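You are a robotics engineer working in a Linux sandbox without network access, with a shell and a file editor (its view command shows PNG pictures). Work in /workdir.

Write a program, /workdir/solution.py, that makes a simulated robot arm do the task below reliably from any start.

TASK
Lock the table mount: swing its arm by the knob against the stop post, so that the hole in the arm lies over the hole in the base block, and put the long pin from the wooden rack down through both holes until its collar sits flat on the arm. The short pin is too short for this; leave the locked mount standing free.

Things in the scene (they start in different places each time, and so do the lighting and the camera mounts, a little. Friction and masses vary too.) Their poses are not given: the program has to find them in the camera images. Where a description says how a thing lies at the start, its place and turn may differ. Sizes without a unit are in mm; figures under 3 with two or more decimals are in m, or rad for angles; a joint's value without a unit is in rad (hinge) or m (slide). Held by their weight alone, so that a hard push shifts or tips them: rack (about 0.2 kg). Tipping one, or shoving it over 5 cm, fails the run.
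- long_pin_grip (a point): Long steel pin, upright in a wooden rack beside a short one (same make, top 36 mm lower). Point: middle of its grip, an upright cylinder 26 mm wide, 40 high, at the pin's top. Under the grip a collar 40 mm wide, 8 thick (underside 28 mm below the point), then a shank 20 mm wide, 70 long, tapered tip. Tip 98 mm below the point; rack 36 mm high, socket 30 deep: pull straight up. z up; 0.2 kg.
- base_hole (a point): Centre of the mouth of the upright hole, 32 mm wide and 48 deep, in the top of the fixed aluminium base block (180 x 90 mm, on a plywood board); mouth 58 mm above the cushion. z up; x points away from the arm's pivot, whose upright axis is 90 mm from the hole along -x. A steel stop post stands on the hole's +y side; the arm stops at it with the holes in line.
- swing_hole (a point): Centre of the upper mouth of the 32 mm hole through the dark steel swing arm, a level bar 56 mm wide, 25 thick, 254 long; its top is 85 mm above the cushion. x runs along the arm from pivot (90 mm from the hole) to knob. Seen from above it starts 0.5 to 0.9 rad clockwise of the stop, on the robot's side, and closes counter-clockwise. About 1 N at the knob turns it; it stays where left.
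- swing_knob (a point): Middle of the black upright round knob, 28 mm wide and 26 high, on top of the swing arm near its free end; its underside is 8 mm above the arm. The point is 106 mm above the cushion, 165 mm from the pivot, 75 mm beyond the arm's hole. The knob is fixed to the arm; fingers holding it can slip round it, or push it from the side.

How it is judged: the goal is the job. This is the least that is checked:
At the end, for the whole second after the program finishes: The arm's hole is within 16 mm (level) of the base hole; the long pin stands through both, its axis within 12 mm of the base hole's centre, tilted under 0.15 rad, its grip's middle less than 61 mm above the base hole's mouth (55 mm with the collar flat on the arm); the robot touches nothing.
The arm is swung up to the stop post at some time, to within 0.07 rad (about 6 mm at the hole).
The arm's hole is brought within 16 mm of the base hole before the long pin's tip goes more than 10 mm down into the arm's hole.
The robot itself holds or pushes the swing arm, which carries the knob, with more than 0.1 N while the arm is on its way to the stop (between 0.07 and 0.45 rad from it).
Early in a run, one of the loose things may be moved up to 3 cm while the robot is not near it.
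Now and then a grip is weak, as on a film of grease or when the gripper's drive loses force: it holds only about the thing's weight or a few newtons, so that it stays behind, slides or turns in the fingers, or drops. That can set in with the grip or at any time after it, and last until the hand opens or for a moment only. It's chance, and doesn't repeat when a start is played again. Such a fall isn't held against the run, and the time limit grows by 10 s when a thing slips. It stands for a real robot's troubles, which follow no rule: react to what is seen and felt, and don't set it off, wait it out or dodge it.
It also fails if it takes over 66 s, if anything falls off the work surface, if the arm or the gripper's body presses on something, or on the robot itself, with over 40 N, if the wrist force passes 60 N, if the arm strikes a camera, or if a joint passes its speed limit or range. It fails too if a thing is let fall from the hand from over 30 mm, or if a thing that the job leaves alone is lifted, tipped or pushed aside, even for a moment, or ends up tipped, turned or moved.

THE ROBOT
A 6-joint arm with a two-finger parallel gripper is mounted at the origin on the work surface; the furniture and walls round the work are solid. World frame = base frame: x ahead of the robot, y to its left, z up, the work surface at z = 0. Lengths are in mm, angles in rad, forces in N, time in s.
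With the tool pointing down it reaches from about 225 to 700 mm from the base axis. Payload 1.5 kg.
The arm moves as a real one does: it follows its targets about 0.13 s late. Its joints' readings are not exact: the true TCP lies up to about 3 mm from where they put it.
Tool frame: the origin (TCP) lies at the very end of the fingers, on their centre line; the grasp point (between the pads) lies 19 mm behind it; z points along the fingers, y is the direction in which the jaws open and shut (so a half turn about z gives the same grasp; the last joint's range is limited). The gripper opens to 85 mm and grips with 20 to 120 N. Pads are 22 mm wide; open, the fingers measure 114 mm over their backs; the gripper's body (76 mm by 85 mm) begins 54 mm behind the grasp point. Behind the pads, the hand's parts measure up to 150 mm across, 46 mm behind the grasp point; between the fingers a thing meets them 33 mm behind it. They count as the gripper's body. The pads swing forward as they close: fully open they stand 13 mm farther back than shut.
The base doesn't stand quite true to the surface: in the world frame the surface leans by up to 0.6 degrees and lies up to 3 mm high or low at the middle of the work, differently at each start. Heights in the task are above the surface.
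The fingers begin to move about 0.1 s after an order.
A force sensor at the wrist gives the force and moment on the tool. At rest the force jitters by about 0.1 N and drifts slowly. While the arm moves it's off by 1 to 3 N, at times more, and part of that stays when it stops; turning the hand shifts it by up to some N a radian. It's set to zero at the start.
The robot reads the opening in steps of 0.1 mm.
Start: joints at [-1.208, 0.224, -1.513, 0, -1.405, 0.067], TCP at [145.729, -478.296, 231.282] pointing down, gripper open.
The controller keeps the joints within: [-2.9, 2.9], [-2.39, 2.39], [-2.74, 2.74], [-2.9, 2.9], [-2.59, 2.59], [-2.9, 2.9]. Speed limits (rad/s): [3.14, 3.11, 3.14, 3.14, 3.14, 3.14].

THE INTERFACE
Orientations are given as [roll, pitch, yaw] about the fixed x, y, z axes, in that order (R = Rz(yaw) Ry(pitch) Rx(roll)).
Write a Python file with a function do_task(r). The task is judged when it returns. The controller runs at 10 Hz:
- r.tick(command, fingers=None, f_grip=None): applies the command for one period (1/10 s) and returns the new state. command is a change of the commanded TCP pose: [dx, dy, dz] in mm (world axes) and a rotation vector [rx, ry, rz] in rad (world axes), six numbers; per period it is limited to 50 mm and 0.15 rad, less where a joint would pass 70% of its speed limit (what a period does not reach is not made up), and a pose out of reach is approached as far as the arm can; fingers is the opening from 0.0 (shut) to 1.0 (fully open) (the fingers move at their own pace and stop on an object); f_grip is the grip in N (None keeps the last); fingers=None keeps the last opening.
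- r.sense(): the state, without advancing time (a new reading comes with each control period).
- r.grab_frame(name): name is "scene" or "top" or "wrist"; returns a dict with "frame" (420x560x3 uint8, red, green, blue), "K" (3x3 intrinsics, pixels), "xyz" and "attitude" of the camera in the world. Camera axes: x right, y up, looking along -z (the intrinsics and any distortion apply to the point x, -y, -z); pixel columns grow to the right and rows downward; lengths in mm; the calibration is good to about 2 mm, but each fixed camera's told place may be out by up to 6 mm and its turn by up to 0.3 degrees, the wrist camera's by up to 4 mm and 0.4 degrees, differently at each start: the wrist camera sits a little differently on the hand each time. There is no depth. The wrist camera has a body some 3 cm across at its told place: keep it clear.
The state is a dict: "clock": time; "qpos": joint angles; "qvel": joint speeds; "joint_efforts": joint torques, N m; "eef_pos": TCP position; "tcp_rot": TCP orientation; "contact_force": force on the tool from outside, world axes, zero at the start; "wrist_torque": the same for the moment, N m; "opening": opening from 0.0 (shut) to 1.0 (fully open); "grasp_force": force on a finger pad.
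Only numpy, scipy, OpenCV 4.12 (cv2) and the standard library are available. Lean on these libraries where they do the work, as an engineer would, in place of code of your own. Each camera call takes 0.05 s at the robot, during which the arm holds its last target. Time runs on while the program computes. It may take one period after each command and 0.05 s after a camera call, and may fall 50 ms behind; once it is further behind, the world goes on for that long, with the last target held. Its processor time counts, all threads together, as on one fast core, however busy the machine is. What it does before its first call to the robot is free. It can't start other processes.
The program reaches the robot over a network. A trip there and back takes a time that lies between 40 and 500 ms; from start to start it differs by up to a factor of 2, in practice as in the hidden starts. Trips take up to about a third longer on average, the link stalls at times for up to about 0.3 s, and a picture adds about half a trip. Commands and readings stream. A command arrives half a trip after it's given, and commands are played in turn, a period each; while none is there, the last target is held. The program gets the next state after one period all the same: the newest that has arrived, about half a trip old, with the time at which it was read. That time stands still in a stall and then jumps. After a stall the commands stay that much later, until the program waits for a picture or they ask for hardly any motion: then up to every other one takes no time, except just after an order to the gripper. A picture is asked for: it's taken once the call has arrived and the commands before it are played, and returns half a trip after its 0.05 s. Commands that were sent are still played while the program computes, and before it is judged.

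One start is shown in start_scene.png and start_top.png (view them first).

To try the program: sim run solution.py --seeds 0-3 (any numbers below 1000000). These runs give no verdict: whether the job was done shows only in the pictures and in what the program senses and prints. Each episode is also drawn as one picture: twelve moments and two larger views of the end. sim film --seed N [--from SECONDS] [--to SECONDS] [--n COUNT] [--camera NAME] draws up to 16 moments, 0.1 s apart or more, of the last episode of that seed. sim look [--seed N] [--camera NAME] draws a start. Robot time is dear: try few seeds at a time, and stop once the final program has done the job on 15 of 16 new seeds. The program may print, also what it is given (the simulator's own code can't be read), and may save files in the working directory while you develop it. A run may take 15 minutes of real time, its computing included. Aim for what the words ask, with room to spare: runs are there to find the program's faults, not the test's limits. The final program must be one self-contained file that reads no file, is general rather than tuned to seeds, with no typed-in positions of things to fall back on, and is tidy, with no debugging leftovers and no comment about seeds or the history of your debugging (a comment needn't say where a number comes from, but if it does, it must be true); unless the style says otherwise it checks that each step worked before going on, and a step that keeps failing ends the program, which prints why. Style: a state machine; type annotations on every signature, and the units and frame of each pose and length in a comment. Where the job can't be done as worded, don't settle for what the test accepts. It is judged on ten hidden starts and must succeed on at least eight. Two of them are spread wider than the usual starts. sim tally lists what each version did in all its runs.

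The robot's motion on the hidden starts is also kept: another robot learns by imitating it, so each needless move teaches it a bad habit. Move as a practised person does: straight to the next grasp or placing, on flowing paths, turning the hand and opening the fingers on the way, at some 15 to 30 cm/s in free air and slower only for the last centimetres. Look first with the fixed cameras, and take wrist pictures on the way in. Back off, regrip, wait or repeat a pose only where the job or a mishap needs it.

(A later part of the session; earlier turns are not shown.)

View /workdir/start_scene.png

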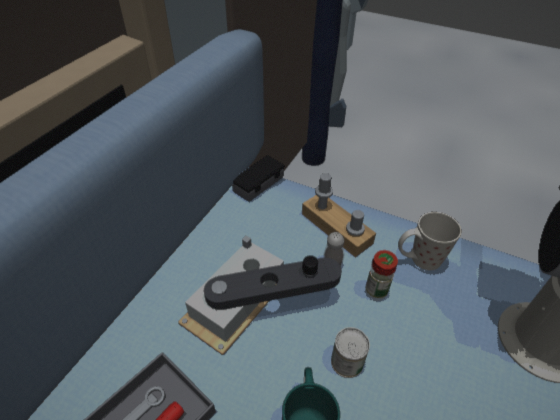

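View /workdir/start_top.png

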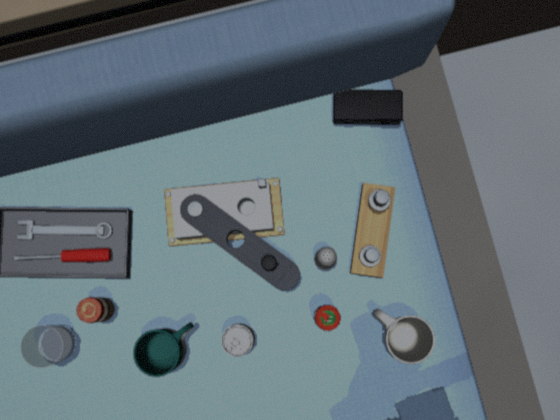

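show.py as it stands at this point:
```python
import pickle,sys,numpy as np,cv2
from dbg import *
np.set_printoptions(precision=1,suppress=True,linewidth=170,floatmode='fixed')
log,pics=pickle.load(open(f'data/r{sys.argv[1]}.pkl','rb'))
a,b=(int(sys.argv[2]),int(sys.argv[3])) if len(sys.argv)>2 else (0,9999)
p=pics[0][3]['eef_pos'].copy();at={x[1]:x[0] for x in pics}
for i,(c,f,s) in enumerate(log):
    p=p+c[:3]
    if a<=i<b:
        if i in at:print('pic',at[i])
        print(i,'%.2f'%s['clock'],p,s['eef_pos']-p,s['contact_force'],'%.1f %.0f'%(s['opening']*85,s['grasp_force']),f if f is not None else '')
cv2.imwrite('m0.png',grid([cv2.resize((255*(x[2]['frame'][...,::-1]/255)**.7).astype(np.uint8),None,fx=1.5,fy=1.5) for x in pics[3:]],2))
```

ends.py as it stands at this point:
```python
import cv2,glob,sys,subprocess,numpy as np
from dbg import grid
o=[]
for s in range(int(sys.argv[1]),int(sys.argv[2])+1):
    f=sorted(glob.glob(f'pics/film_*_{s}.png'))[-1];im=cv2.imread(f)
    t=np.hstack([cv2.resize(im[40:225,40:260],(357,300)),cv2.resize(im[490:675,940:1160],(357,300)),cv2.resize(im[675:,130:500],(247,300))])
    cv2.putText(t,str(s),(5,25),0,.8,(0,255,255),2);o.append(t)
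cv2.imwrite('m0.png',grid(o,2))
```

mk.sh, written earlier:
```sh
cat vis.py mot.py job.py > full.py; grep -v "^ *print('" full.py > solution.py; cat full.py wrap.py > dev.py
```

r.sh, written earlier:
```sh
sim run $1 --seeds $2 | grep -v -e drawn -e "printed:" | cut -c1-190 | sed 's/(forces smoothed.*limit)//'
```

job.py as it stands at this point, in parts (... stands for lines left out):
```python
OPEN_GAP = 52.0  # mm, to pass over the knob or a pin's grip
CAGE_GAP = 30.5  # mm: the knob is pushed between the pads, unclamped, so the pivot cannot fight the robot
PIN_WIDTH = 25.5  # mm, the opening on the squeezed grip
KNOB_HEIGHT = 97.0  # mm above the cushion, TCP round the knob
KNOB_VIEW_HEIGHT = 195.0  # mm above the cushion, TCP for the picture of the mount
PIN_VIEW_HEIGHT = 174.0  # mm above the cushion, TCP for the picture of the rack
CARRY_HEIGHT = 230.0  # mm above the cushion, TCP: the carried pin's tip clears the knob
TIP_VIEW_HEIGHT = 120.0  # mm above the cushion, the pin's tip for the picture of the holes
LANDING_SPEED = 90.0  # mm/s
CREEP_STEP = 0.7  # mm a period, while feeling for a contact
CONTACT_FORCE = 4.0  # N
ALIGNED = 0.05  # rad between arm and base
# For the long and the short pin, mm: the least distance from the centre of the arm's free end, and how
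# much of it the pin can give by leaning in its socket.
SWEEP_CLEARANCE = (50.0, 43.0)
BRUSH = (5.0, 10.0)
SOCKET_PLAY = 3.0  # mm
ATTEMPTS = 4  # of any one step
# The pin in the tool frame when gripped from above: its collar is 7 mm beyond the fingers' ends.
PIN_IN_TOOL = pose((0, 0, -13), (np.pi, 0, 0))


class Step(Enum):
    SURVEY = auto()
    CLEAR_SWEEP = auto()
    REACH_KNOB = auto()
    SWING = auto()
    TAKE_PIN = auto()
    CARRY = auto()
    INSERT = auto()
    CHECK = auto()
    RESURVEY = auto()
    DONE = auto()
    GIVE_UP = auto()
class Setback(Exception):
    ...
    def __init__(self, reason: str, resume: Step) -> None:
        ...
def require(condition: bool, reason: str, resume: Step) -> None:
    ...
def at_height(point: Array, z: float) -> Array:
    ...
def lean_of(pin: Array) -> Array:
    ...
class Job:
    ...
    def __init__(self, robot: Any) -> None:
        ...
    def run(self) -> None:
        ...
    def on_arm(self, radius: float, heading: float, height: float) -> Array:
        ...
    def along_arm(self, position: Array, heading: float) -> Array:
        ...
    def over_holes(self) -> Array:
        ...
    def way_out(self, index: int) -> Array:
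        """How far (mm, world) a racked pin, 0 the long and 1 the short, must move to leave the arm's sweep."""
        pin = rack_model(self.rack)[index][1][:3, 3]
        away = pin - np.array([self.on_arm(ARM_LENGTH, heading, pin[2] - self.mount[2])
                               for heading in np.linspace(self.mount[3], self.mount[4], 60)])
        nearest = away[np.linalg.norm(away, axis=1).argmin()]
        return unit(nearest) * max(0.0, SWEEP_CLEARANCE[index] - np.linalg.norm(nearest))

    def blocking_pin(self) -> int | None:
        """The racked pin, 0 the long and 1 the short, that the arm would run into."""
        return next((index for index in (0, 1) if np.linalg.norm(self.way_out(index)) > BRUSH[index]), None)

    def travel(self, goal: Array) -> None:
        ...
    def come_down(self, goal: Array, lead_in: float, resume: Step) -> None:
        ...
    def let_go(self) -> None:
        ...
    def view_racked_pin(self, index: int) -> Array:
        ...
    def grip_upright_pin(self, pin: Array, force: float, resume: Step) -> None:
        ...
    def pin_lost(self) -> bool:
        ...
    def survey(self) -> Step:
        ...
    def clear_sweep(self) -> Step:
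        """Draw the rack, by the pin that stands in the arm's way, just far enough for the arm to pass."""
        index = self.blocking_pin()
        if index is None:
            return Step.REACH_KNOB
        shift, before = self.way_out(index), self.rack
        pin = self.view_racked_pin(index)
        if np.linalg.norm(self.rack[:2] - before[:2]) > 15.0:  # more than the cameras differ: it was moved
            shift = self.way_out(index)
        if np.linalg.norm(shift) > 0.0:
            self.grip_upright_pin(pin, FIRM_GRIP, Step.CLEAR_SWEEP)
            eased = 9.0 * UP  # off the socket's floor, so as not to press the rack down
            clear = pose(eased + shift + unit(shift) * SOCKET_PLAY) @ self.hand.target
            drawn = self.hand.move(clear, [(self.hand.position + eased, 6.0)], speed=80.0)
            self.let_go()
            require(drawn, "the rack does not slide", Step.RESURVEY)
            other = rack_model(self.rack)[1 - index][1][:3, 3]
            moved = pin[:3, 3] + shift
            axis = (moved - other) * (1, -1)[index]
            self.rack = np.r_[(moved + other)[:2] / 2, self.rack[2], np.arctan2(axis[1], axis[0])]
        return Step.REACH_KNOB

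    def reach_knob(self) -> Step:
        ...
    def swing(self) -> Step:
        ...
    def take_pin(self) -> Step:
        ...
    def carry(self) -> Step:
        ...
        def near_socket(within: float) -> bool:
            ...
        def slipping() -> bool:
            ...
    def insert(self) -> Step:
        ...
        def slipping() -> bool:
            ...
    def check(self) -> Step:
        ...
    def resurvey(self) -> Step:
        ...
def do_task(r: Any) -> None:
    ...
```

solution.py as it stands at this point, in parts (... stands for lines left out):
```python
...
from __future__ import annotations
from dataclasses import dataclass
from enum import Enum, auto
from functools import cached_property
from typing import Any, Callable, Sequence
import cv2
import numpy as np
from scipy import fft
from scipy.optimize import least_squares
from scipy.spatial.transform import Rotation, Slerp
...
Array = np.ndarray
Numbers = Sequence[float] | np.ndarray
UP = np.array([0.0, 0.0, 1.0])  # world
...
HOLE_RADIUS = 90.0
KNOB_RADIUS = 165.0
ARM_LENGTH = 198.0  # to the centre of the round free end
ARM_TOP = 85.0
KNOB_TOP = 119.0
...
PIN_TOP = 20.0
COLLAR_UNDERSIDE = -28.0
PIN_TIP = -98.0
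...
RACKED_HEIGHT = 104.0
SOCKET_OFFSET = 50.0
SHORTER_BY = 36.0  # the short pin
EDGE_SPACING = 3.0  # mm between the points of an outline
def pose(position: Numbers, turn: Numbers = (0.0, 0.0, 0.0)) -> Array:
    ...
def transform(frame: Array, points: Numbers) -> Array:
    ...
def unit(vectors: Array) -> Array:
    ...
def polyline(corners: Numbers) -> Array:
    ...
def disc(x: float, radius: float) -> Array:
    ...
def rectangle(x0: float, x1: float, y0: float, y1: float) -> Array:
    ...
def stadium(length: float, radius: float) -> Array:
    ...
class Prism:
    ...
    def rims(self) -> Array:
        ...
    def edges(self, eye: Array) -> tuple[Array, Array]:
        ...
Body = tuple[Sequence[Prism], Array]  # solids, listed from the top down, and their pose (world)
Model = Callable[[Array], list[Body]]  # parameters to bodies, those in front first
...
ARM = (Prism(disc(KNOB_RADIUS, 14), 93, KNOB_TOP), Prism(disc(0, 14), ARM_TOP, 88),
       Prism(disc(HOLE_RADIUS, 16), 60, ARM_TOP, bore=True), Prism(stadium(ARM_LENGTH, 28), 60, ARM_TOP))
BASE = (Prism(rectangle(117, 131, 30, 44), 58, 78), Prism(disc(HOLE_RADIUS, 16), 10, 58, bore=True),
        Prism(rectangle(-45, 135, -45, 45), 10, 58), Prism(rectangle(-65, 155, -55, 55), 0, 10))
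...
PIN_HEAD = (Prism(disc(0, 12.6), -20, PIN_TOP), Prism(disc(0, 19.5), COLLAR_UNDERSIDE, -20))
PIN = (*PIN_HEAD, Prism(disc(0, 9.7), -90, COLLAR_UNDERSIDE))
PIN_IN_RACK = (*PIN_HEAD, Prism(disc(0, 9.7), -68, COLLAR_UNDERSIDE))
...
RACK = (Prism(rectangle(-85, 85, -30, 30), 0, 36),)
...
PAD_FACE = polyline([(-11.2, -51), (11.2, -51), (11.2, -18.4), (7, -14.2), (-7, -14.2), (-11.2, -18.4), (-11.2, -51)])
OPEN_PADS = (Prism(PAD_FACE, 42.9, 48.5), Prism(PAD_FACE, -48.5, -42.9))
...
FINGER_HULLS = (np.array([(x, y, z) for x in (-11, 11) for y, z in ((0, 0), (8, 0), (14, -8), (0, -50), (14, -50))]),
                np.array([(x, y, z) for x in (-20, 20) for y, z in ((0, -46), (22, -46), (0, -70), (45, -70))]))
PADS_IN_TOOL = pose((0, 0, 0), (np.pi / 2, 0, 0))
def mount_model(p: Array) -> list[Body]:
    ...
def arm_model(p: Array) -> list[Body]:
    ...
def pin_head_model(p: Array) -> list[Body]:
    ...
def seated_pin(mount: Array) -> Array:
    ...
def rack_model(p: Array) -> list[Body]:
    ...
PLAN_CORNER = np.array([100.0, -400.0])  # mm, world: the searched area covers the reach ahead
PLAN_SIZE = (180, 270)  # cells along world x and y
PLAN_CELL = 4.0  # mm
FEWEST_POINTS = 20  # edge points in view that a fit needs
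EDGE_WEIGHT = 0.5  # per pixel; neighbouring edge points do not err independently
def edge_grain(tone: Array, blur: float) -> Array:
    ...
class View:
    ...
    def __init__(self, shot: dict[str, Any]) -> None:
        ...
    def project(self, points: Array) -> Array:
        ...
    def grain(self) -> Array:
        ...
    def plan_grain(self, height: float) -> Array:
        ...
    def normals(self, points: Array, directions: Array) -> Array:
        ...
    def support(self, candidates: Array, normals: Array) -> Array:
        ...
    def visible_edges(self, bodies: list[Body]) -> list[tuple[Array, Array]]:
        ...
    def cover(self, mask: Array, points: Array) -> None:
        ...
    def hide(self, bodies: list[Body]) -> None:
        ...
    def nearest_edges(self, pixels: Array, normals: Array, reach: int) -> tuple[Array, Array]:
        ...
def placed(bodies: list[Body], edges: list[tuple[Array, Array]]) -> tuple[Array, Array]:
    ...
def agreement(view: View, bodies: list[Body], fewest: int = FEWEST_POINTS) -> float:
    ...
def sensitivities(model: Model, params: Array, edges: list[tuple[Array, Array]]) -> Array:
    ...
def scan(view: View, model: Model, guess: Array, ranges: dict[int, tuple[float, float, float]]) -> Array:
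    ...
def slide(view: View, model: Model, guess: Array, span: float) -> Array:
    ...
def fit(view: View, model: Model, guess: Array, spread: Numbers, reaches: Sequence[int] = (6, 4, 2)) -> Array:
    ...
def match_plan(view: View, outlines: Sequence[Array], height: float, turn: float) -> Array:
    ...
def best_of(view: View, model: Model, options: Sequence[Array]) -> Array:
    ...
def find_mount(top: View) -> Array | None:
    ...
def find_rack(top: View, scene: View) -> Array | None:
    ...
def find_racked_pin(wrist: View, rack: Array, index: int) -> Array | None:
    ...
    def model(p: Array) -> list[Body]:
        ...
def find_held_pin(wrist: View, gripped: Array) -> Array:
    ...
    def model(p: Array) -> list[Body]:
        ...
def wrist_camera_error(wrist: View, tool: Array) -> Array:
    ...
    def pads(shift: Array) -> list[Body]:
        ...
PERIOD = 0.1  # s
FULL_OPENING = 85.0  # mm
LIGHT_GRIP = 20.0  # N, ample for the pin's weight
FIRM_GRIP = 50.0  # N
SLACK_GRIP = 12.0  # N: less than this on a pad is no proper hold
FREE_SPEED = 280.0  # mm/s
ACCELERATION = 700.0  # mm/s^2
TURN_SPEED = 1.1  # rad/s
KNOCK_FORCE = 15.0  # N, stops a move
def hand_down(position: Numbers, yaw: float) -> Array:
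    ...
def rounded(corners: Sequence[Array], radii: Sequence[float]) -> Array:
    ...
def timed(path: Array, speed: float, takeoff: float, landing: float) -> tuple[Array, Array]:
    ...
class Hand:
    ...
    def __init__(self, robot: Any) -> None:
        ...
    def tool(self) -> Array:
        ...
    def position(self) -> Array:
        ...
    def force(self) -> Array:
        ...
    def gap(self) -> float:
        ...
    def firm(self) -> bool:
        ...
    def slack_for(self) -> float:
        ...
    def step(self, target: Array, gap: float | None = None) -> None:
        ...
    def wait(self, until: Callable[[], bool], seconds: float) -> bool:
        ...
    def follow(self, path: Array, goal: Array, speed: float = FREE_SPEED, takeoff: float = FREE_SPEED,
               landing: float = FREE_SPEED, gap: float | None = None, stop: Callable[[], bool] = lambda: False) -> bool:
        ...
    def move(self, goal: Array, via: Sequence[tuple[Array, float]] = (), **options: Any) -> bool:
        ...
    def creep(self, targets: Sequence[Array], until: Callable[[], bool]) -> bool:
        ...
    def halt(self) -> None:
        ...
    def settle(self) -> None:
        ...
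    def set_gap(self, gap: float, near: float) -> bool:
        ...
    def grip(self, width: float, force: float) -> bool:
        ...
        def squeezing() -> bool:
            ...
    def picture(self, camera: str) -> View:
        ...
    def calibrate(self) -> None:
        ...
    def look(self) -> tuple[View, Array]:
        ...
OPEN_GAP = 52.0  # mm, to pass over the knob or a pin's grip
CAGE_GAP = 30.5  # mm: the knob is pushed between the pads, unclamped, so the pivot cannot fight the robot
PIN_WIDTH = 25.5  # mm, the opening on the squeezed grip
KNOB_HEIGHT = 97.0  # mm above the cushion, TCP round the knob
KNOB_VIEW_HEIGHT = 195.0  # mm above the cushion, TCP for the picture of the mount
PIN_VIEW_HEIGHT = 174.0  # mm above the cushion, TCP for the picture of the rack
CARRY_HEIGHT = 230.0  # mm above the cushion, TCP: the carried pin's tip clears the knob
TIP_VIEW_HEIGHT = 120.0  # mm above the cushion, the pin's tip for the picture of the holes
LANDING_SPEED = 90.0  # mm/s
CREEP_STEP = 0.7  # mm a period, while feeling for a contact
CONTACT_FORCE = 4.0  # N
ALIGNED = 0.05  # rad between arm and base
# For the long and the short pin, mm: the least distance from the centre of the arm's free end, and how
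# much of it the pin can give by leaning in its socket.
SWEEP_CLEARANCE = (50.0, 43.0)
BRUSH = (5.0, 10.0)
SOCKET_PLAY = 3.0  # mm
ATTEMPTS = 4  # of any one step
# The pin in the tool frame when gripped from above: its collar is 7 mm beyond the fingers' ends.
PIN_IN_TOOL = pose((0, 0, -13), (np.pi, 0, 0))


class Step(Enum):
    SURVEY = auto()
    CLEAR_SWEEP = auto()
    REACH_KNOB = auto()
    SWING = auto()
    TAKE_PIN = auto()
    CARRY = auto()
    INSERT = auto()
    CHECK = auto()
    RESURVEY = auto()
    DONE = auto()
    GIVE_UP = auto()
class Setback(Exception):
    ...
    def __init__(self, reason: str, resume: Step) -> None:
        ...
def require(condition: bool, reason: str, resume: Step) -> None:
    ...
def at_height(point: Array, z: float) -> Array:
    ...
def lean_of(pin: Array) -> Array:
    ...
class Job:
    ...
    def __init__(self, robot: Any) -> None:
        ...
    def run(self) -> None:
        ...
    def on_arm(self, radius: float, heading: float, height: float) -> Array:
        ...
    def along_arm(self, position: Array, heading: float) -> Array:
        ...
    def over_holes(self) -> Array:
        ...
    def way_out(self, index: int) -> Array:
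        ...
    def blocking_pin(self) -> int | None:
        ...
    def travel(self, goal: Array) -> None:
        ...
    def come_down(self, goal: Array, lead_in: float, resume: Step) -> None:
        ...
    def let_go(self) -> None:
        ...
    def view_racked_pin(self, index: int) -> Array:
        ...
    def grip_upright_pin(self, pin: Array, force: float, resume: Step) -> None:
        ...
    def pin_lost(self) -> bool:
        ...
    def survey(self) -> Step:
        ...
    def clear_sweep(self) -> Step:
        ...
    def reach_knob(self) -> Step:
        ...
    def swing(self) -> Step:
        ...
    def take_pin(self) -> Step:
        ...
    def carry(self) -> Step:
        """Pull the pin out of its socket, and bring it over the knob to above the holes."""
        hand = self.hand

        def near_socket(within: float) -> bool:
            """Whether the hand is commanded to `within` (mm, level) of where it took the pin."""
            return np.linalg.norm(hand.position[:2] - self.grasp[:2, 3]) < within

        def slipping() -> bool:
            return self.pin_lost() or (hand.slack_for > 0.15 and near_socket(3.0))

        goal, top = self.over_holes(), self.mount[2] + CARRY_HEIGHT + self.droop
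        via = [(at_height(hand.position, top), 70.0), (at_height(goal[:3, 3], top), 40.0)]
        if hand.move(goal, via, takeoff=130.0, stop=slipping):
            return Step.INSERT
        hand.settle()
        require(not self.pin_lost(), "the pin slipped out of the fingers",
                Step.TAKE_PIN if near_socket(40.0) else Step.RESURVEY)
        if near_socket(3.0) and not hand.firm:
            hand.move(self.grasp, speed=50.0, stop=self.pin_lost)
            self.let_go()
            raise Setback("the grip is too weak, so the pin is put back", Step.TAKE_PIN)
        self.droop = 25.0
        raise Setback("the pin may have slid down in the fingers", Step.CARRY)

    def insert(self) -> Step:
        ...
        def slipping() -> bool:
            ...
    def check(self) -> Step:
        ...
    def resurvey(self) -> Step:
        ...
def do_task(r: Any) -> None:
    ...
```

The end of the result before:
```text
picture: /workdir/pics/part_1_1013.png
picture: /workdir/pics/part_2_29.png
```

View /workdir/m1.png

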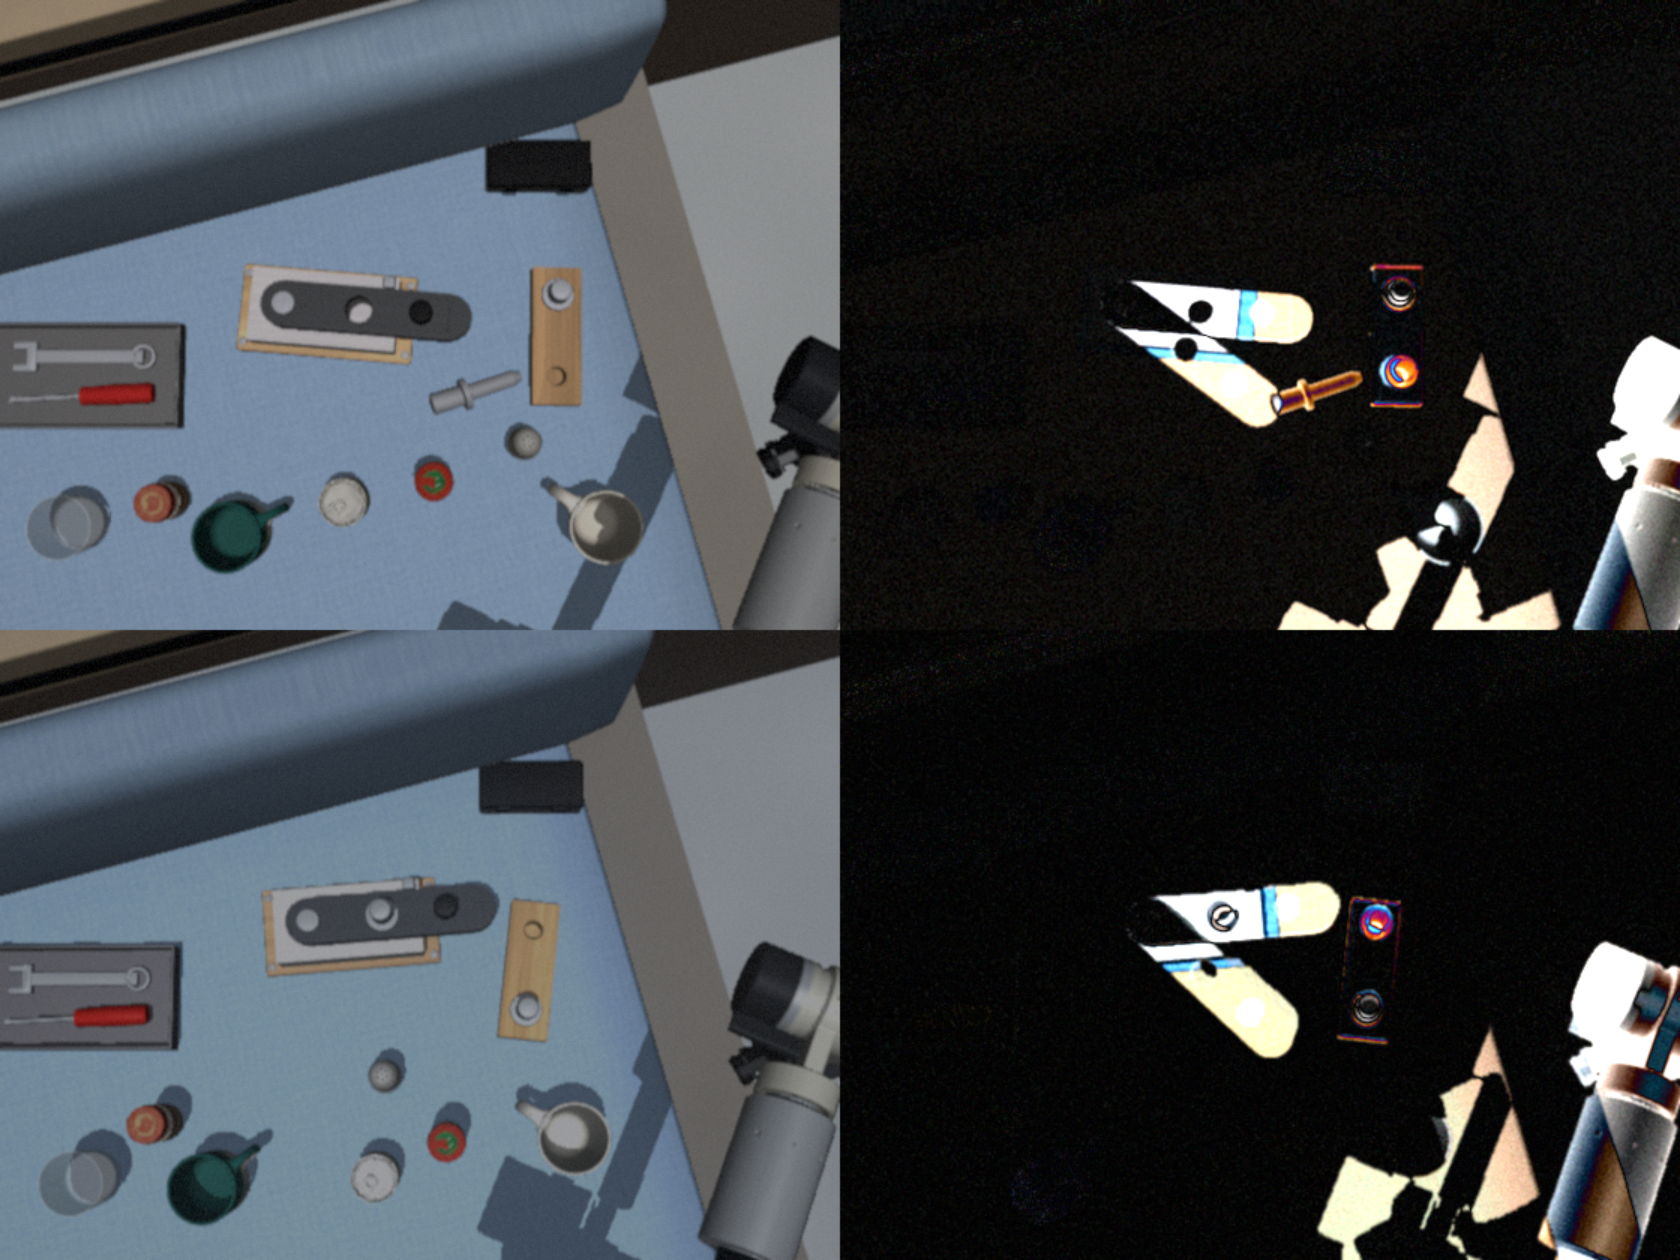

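```bash
cd /workdir; cp solution.py v19.py; cp job.py job19.py; python3 - <<'E'
def sub(s,a,b):
    assert a in s,a
    return s.replace(a,b)
s=open('job.py').read()
s=sub(s,'''        via = [(at_height(hand.position, top), 70.0), (at_height(goal[:3, 3], top), 40.0)]
''','''        lead = hand.position + PULL_LEAD * unit(at_height(hand.position, 0.0)) + 8.0 * UP
        via = [(lead, 6.0), (at_height(lead, top), 70.0), (at_height(goal[:3, 3], top), 40.0)]
''')
s=s.replace("near_socket(3.0)","near_socket(6.0)")
s=sub(s,"SOCKET_PLAY =","PULL_LEAD = 3.0  # mm outwards: on starting to rise the hand drifts this far towards the robot's base\nSOCKET_PLAY =")
open('job.py','w').write(s)
E
sh mk.sh; for s in 24 28; do (cat dev.py; echo "# $s") > d$s.py; sh r.sh d$s.py $s | grep -e seed -e peaks -e mount\ is -e pkl; done; sh r.sh v19.py 88; sim tally | tail -4; python3 show.py 87280 82 94; python3 show.py 31307 82 96
```

```text
seed 24: ran (15.63 s, 0.43 s of it while the program computed)
  peaks : {'wrist_N': 9.89, 'joint_speed': 0.35}
    The mount is locked.
    /workdir/data/r87280.pkl
seed 28: ran (15.57 s, 0.46 s of it while the program computed)
  peaks : {'wrist_N': 12.78, 'joint_speed': 0.32}
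    The mount is locked.
    /workdir/data/r31307.pkl
seed 88: ran (19.3 s, 0.41 s of it while the program computed)
  peaks : {'wrist_N': 14.24, 'joint_speed': 0.41}
    The mount is locked.
1 run
version 19, v19.py: 9 runs, on seeds 88,1008-1015; peak wrist force 16 N, highest fall 2 mm, largest shift of a thing to be left alone 32 mm
version 20, d24.py: 1 runs, on seeds 24; peak wrist force 10 N, highest fall 0 mm, largest shift of a thing to be left alone 1 mm
version 21, d28.py: 1 runs, on seeds 28; peak wrist force 13 N, highest fall 0 mm, largest shift of a thing to be left alone 1 mm
The program as it stands hasn't run.
82 9.38 [460.8  62.2  92.1] [-0.0 -0.0  4.1] [ 0.0  0.2 -0.0] 52.0 0 0.0
83 9.48 [460.8  62.2  92.1] [-0.0 -0.0  1.3] [ 0.0 -0.1 -0.1] 47.3 0 
84 9.58 [460.8  62.2  92.1] [ 0.3 -0.2  1.1] [ 0.4 -0.3  0.1] 32.6 0 
85 9.68 [460.8  62.2  92.1] [ 0.4 -0.3  1.2] [ 0.0 -0.1  4.2] 25.2 23 
86 9.78 [461.9  62.4  95.2] [-0.7 -0.4 -1.9] [ 0.2 -0.1  4.2] 25.2 22 
87 9.88 [463.7  62.6 104.2] [ -2.5  -0.7 -10.9] [0.3 0.1 4.3] 25.2 22 
88 9.98 [463.8  62.6 116.5] [ -3.8  -0.9 -22.1] [ 0.6  0.7 -2.6] 25.2 22 
89 10.07 [463.8  62.6 130.1] [ -3.5  -0.9 -28.9] [ 0.5 -0.2 -3.3] 25.2 22 
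90 10.18 [463.8  62.6 149.5] [ -1.6  -0.8 -34.1] [ 0.1  0.6 -2.5] 25.2 22 
91 10.28 [463.8  63.4 174.7] [ -0.8  -1.5 -41.3] [ 0.7  0.6 -2.0] 25.2 22 
92 10.38 [463.9  70.3 199.2] [ -1.1  -8.3 -47.3] [-0.4 -0.4 -3.1] 25.2 22 
93 10.48 [464.2  83.8 216.4] [ -0.5 -20.9 -38.2] [ 1.0 -1.2 -2.2] 25.2 22 
82 9.43 [472.4  43.3  95.1] [-0.7 -0.8 -2.1] [-0.4  0.1  2.9] 25.2 23 
83 9.53 [474.2  43.5 104.7] [ -2.5  -1.0 -11.7] [-0.4 -0.0  2.9] 25.2 23 
84 9.63 [474.2  43.5 117.4] [ -3.6  -1.2 -23.8] [-0.3  0.3 -3.0] 25.2 23 
85 9.74 [474.2  43.5 132.3] [ -3.6  -1.2 -30.7] [-0.5  0.3 -3.5] 25.2 23 
86 9.84 [474.2  43.5 153.8] [ -1.6  -0.8 -37.3] [-0.8  0.2 -1.1] 25.2 23 
87 9.93 [474.8  45.1 180.5] [ -1.7  -2.3 -49.8] [-0.8 -0.3 -2.7] 25.2 23 
88 10.03 [478.0  53.3 204.4] [ -4.8 -10.5 -50.9] [ 0.2 -0.1 -3.0] 25.2 23 
89 10.14 [483.7  68.0 220.2] [ -8.5 -22.5 -39.1] [-0.1  0.2 -1.7] 25.2 23 
90 10.23 [492.2  90.1 229.0] [-13.2 -36.7 -26.7] [ 0.8 -1.1 -3.1] 25.2 23 
91 10.33 [502.1 115.4 230.7] [-16.6 -47.0  -9.5] [-1.0 -1.9 -1.3] 25.2 23 
92 10.44 [512.0 140.9 230.7] [-17.1 -49.2   1.0] [ 0.2 -1.1 -2.2] 25.2 23 
93 10.53 [521.8 166.3 230.7] [-18.4 -52.0   3.0] [-0.1 -0.8 -2.9] 25.2 23 
94 10.63 [531.6 191.6 230.7] [-18.6 -51.9   3.1] [-0.5  0.0 -3.0] 25.2 23 
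95 10.73 [539.5 211.9 227.4] [-16.6 -46.8   6.4] [-0.7  0.2 -3.0] 25.2 23
```

```bash
cd /workdir; python3 - <<'E'
def sub(s,a,b):
    assert a in s,a
    return s.replace(a,b)
s=open('job.py').read()
a=s.index("# For the long and the short pin, mm");b=s.index("PULL_LEAD =")
s=s[:a]+'''# For the long and the short pin, mm: the least distance from the centre of the arm's free end at which
# the arm gets by, with the pin leaning a little in its socket.
SWEEP_CLEARANCE = (43.0, 37.0)
LEAST_DRAW = 3.0  # mm: the rack is left where it is if it would have to move less
'''+s[b:]
s=sub(s,"SOCKET_PLAY = 3.0","SOCKET_PLAY = 1.5")
s=sub(s,"> BRUSH[index])","> LEAST_DRAW)")
s=sub(s,"must move to leave the arm's sweep","must move for the arm to get by")
s=sub(s,"that the arm would run into","that the arm would not get by")
s=sub(s,"if np.linalg.norm(shift) > 0.0:","if np.linalg.norm(shift) > LEAST_DRAW:")
open('job.py','w').write(s)
E
sh mk.sh; for s in 88 138 30 133; do (cat dev.py; echo "# $s") > d$s.py; sh r.sh d$s.py $s | grep -v -e "1 run" -e pkl -e "^    mount \["; done; sim tally | tail -5
```

```text
seed 88: ran (19.0 s, 0.51 s of it while the program computed)
  peaks : {'wrist_N': 10.13, 'joint_speed': 0.4}
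    top [534.82  284.508  -0.      4.028   4.781] [496.849  57.553  -0.      0.13 ] [-2.137 -0.701  0.654] [  0.425 -20.215   0.   ] [-0. -0.  0.]
    rack [490.699  50.029   0.712   0.128] [-6.15  -7.525  0.712 -0.003] 0.6003122013463333
    pin [ 0.091 -0.03  -0.006 -0.004] 0.42633654343593275
    rack? [-3.918 -1.218 -0.584  0.021] 0.7137503177955239 382
    stop 2.799999999998373 [-6.669  1.769 -3.504]
    rack [488.676  39.088   0.158  -0.049] [1.857 0.108 0.029 0.   ] 0.515716030703546
    pin [ 0.09  -0.024  0.079  0.028] 0.4601874335705402
    held [ 0.12  -0.265  0.02   0.001 -0.015] 0.37752245207417956 [-0.039 -0.273 -1.587 -0.001 -0.011] 0.4106761873246194
    seat [ 0.27  -0.217 -1.656] [-0.587  0.017  5.019]
    check [ 0.337 -2.044  0.425] 0.4585787857730592
    The mount is locked.
seed 138: ran (20.33 s, 0.54 s of it while the program computed)
  peaks : {'wrist_N': 14.88, 'joint_speed': 0.47}
    top [517.962 303.151  -0.      4.028   4.872] [503.415  55.514  -0.      2.632] [-2.018  4.151 -0.3  ] [-2.6   -9.983  0.   ] [ 0. -0.  0.]
    rack [502.056  60.424  -1.805   2.628] [-1.36   4.911 -1.805 -0.004] 0.684169107658289
    pin [ 0.043 -0.046  0.001 -0.005] 0.56068070471741
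    rack? [-0.801  1.571 -1.436 -0.03 ] 0.7630201127419186 379
    stop 4.199999999997683 [-5.355  1.178  1.442]
    rack [500.91   56.111  -2.667   2.701] [ 0.727 -0.86   0.574  0.002] 0.5165476229509938
    pin [-0.237 -0.236 -0.1   -0.107] 0.4426362343866262
    held [ 0.683 -0.11  -0.006 -0.004 -0.026] 0.4084809172118758 [ 1.501 -0.069  2.944  0.005 -0.029] 0.38757035669192796
    seat [ 0.196 -0.205 -2.649] [-0.708 -0.257  5.552]
    check [ 0.213 -2.091  0.815] 0.5270276340070338
    The mount is locked.
seed 30: ran (19.27 s, 0.52 s of it while the program computed)
  peaks : {'wrist_N': 9.79, 'joint_speed': 0.45}
    top [472.58  345.431  -0.      3.932   4.746] [429.524  93.147  -0.      0.513] [ 1.569 -0.723 -1.757] [ -0.314 -13.227   0.   ] [-0. -0.  0.]
    rack [434.869  96.708  -0.624   0.515] [ 5.344  3.561 -0.624  0.003] 0.7320474914536056
    pin [-0.218 -0.139 -0.001  0.003] 0.6988708781301198
    rack? [-2.605 -1.266 -3.714  0.029] 0.7277420823468904 284
    stop 2.7999999999984153 [-6.156  3.161 -2.22 ]
    rack [431.859  86.905  -4.008   0.423] [-0.269 -1.933  0.33  -0.   ] 0.535165508760332
    pin [0.091 0.12  0.143 0.036] 0.6130587181262309
    held [ 0.954 -0.828 -0.01  -0.007 -0.023] 0.4485125605673969 [ 4.612 -0.055  6.276 -0.    -0.016] 0.3968011435119111
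    seat [ 0.122 -0.188 -4.165] [-1.584  0.071  6.288]
    check [-1.445 -0.946 -0.382] 0.809850601183556
    The mount is locked.
seed 133: ran (15.68 s, 0.47 s of it while the program computed)
  peaks : {'wrist_N': 9.63, 'joint_speed': 0.34}
    top [509.091 395.16   -0.      3.997   4.739] [430.554 128.535  -0.      0.615] [-3.228 -0.254  1.362] [-0.033 -0.245  0.   ] [-0. -0.  0.]
    rack? [-3.9   -3.936 -1.538  0.004] 0.7510970190084304 355
    stop 2.7999999999982736 [-6.096  2.638 -2.76 ]
    rack [427.043 125.415  -0.241   0.616] [ 0.39   0.815  1.297 -0.003] 0.6089184015391877
    pin [-0.162  0.097  0.098 -0.025] 0.5840393855989989
    held [-0.192 -0.357  0.022  0.003 -0.021] 0.4762422759679166 [ 1.593 -0.043  3.911  0.002 -0.009] 0.46530154672890994
    seat [ 0.424 -0.059 -1.478] [-0.848 -0.088  6.734]
    check [ 1.479 -2.029 -0.463] 0.8076404120701685
    The mount is locked.
version 22, d88.py: 1 runs, on seeds 88; peak wrist force 10 N, highest fall 1 mm, largest shift of a thing to be left alone 26 mm
version 23, d138.py: 1 runs, on seeds 138; peak wrist force 15 N, highest fall 1 mm, largest shift of a thing to be left alone 10 mm
version 24, d30.py: 1 runs, on seeds 30; peak wrist force 10 N, highest fall 4 mm, largest shift of a thing to be left alone 14 mm
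version 25, d133.py: 1 runs, on seeds 133; peak wrist force 10 N, highest fall 0 mm, largest shift of a thing to be left alone 0 mm
The program as it stands hasn't run.
```

```bash
cd /workdir; awk 'length>120{print "long line "FNR}' solution.py; grep -n -e "print(" -e BRUSH solution.py; sh r.sh solution.py 2000-2015; python3 ends.py 2000 2007; cp m0.png m1.png; python3 ends.py 2008 2015; sim tally | tail -2
```

View /workdir/m1.png

View /workdir/m0.png

```text
707:                print(f"{self.hand.state['clock']:.1f} s, {reason}.")
709:        print("The mount is locked." if step is Step.DONE else f"Giving up, the mount is not locked. {reason}.")
seed 2000: ran (15.52 s, 0.37 s of it while the program computed)
  peaks : {'wrist_N': 9.6, 'joint_speed': 0.36}
    The mount is locked.
seed 2001: ran (16.11 s, 0.42 s of it while the program computed)
  peaks : {'wrist_N': 14.65, 'joint_speed': 0.3}
    The mount is locked.
seed 2002: ran (15.87 s, 0.42 s of it while the program computed)
  peaks : {'wrist_N': 10.43, 'joint_speed': 0.34}
    The mount is locked.
seed 2003: ran (16.41 s, 0.42 s of it while the program computed)
  peaks : {'wrist_N': 11.53, 'joint_speed': 0.34}
    The mount is locked.
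seed 2004: ran (16.37 s, 0.42 s of it while the program computed)
  peaks : {'wrist_N': 8.8, 'joint_speed': 0.33}
    The mount is locked.
seed 2005: ran (14.76 s, 0.42 s of it while the program computed)
  peaks : {'wrist_N': 11.11, 'joint_speed': 0.31}
    The mount is locked.
seed 2006: ran (16.51 s, 0.45 s of it while the program computed)
  peaks : {'wrist_N': 10.12, 'joint_speed': 0.33}
    The mount is locked.
seed 2007: ran (14.57 s, 0.42 s of it while the program computed)
  peaks : {'wrist_N': 7.89, 'joint_speed': 0.33}
    The mount is locked.
seed 2008: ran (15.74 s, 0.42 s of it while the program computed)
  peaks : {'wrist_N': 13.55, 'joint_speed': 0.32}
    The mount is locked.
seed 2009: ran (16.59 s, 0.45 s of it while the program computed)
  peaks : {'wrist_N': 19.13, 'joint_speed': 0.32}
    The mount is locked.
seed 2010: ran (15.85 s, 0.43 s of it while the program computed)
  peaks : {'wrist_N': 11.02, 'joint_speed': 0.36}
    The mount is locked.
seed 2011: ran (16.99 s, 0.38 s of it while the program computed)
  peaks : {'wrist_N': 16.02, 'joint_speed': 0.36}
    The mount is locked.
seed 2012: ran (19.43 s, 0.48 s of it while the program computed)
  peaks : {'wrist_N': 9.89, 'joint_speed': 0.41}
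    The mount is locked.
seed 2013: ran (16.18 s, 0.38 s of it while the program computed)
  peaks : {'wrist_N': 8.69, 'joint_speed': 0.34}
    The mount is locked.
seed 2014: ran (16.52 s, 0.43 s of it while the program computed)
  peaks : {'wrist_N': 13.03, 'joint_speed': 0.35}
    The mount is locked.
seed 2015: ran (15.54 s, 0.42 s of it while the program computed)
  peaks : {'wrist_N': 11.62, 'joint_speed': 0.32}
    The mount is locked.
16 run
version 25, d133.py: 1 runs, on seeds 133; peak wrist force 10 N, highest fall 0 mm, largest shift of a thing to be left alone 0 mm
version 26, solution.py as it stands: 16 runs, on seeds 2000-2015; peak wrist force 19 N, highest fall 3 mm, largest shift of a thing to be left alone 17 mm
```

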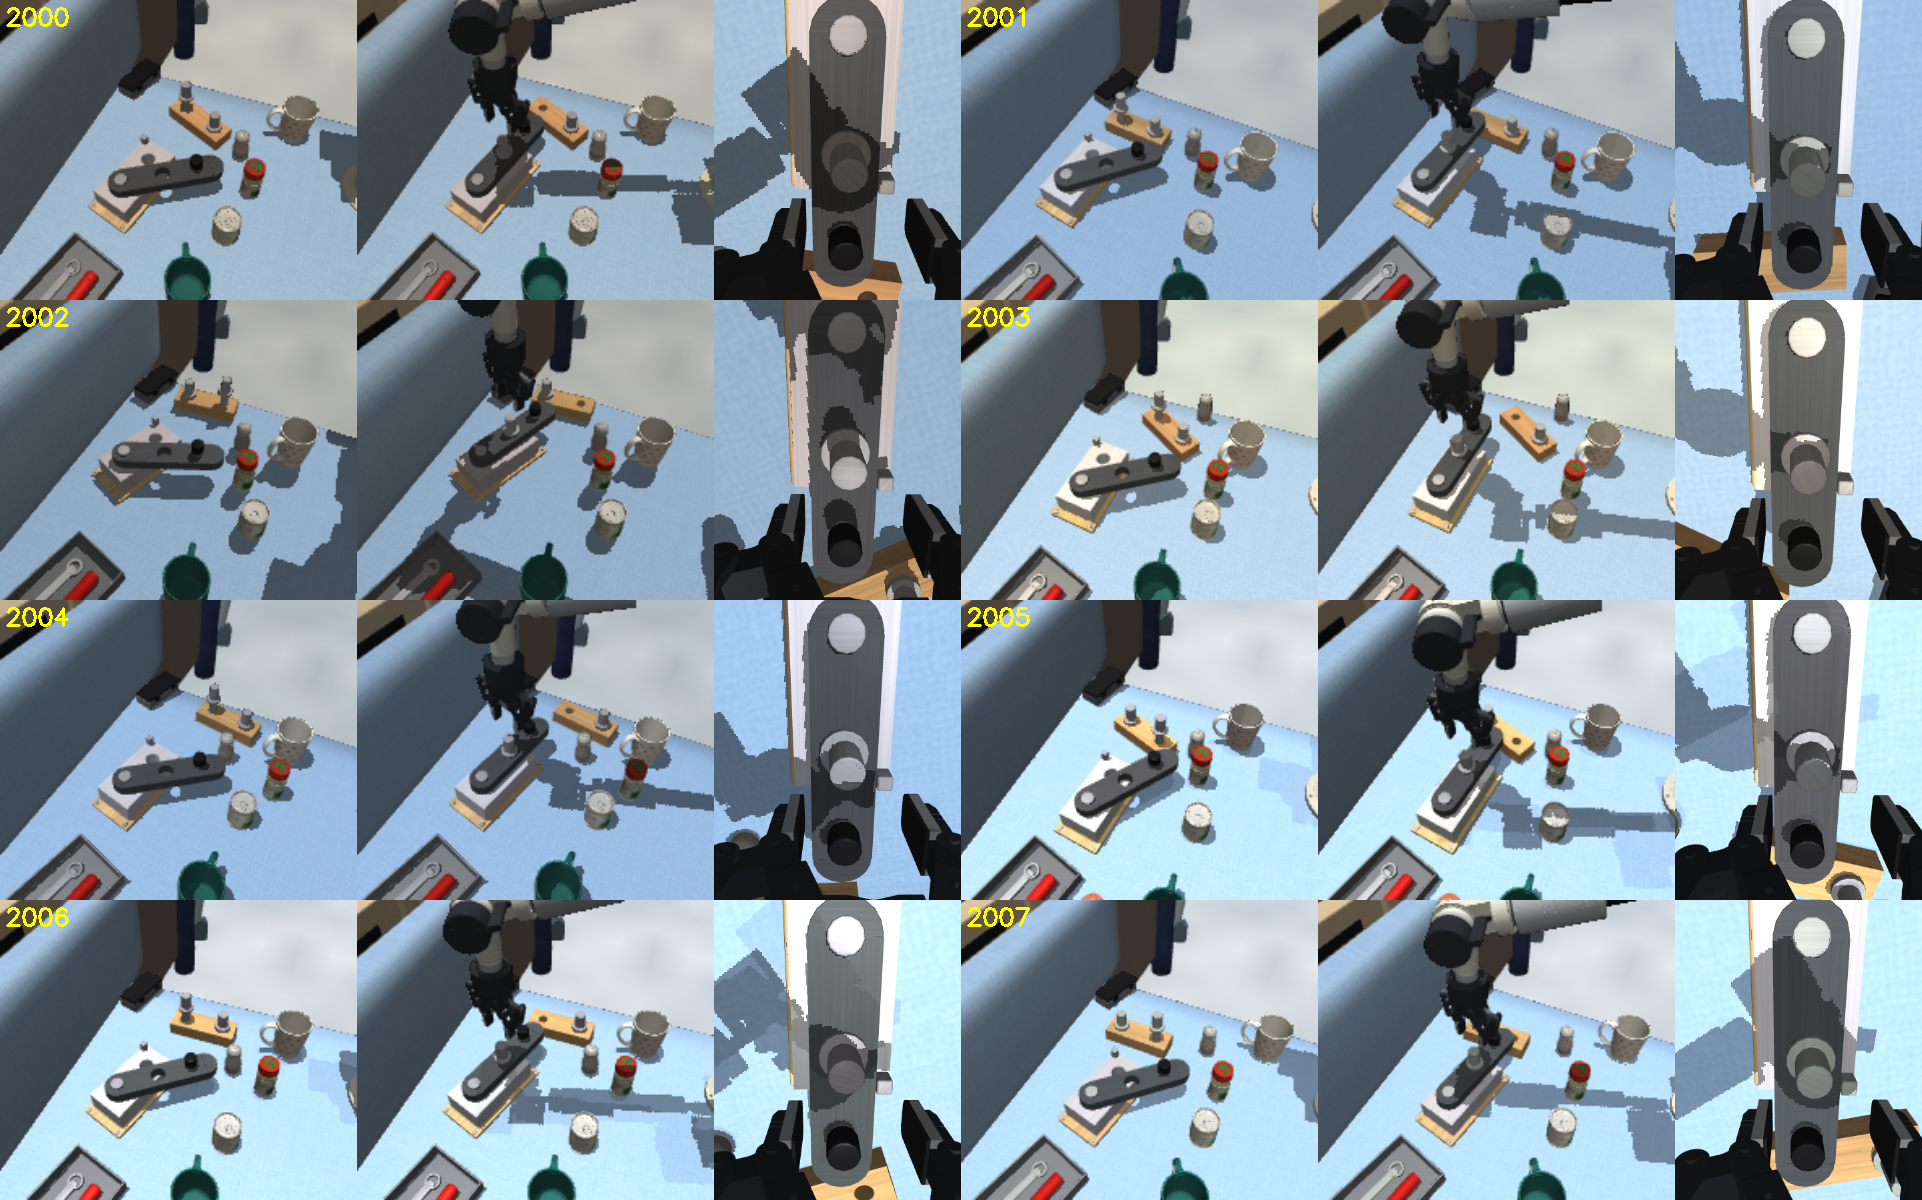

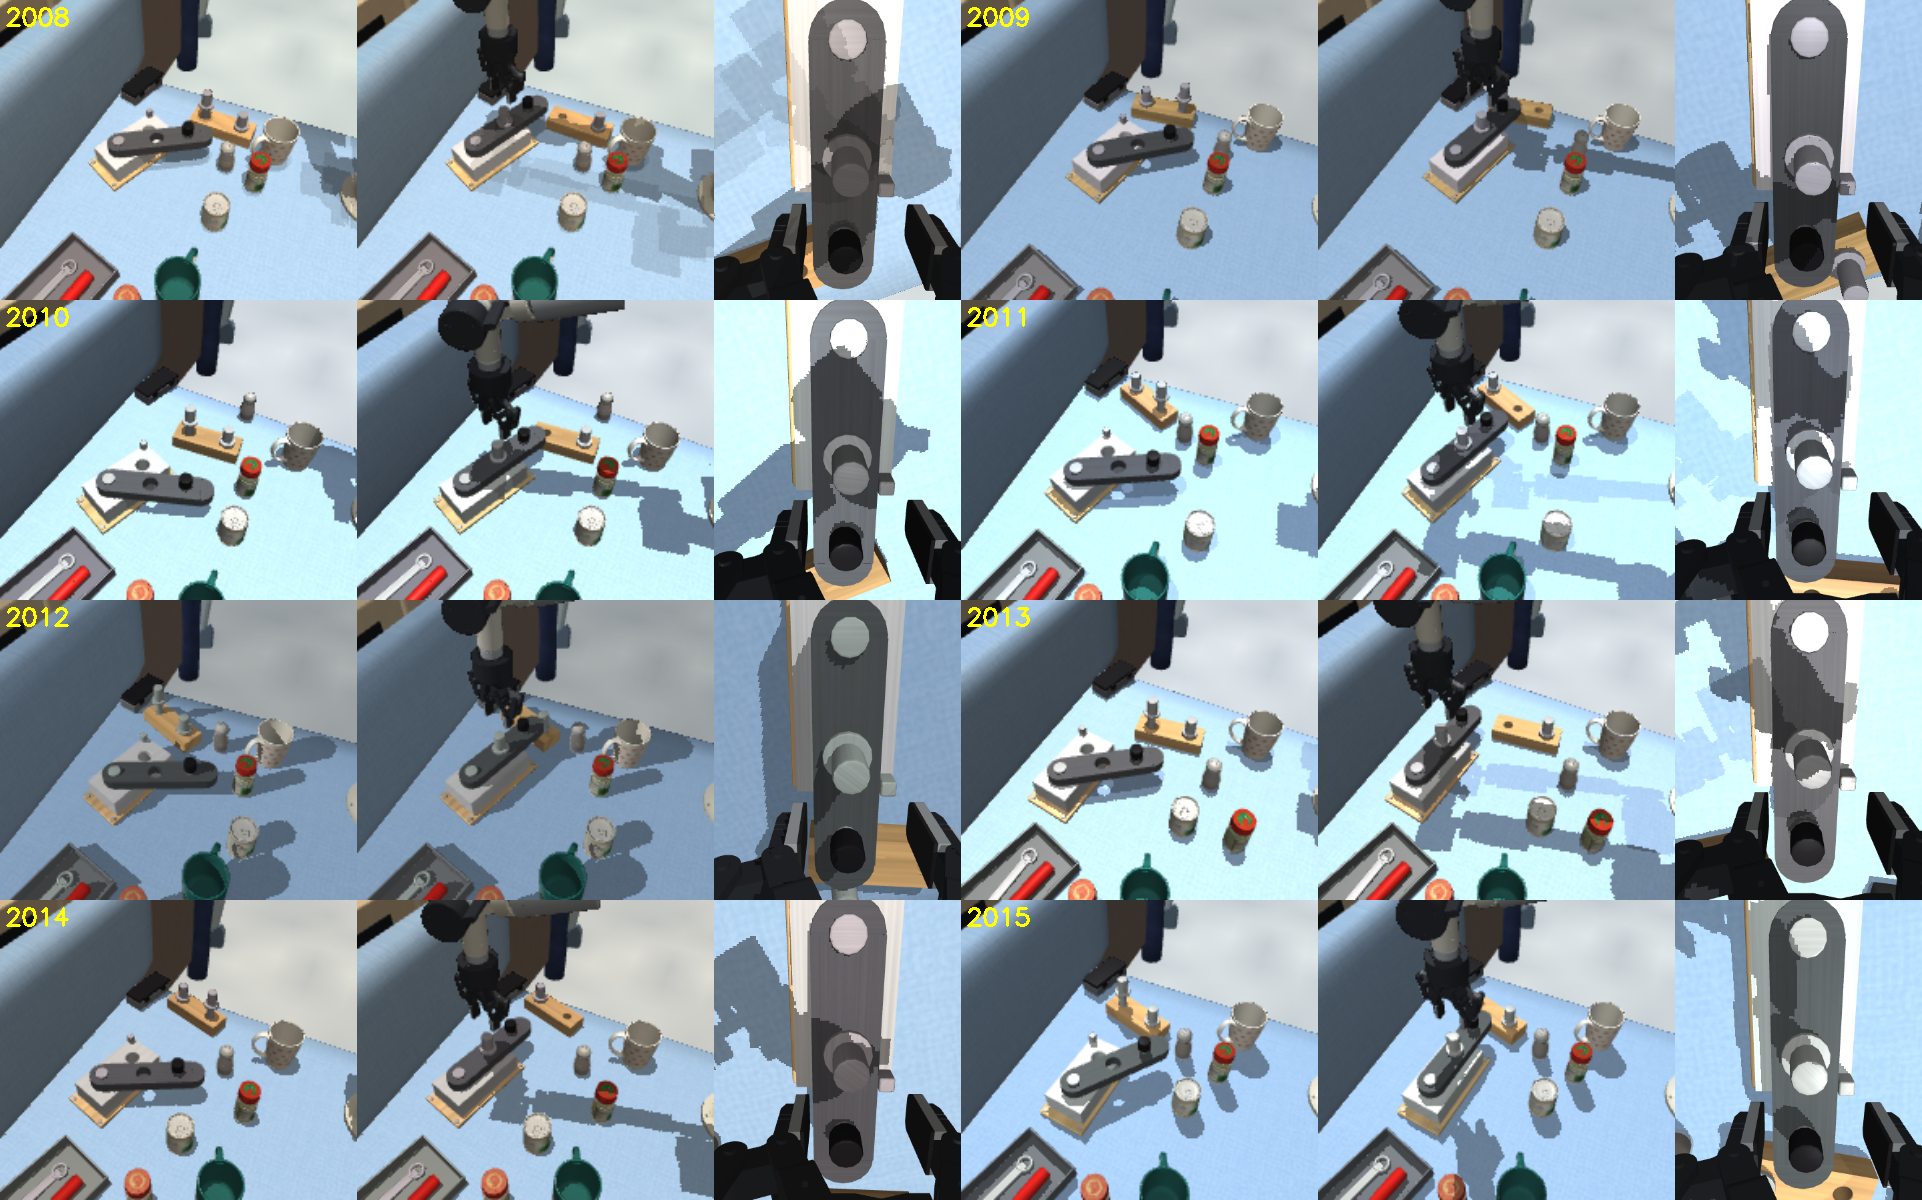

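```bash
cd /workdir; f=$(sim film --seed 2012 --from 3.8 --to 10.5 --n 12 --camera wrist | sed 's/picture: //'); cp $f m0.png
```

View /workdir/m0.png

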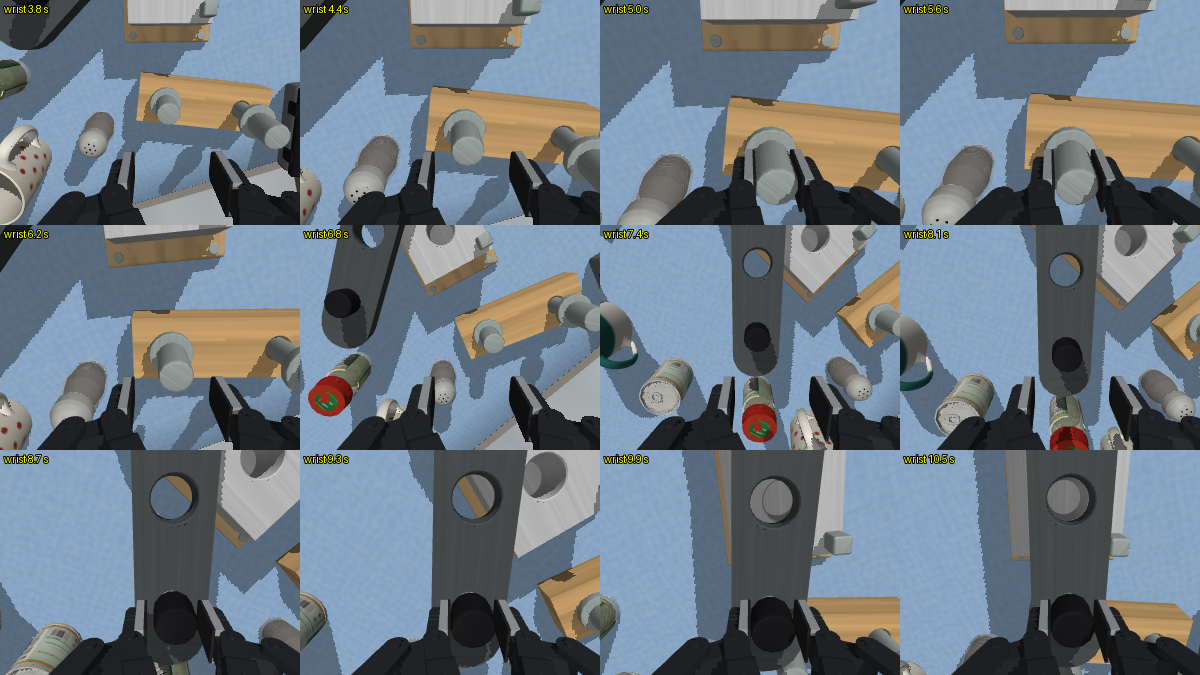

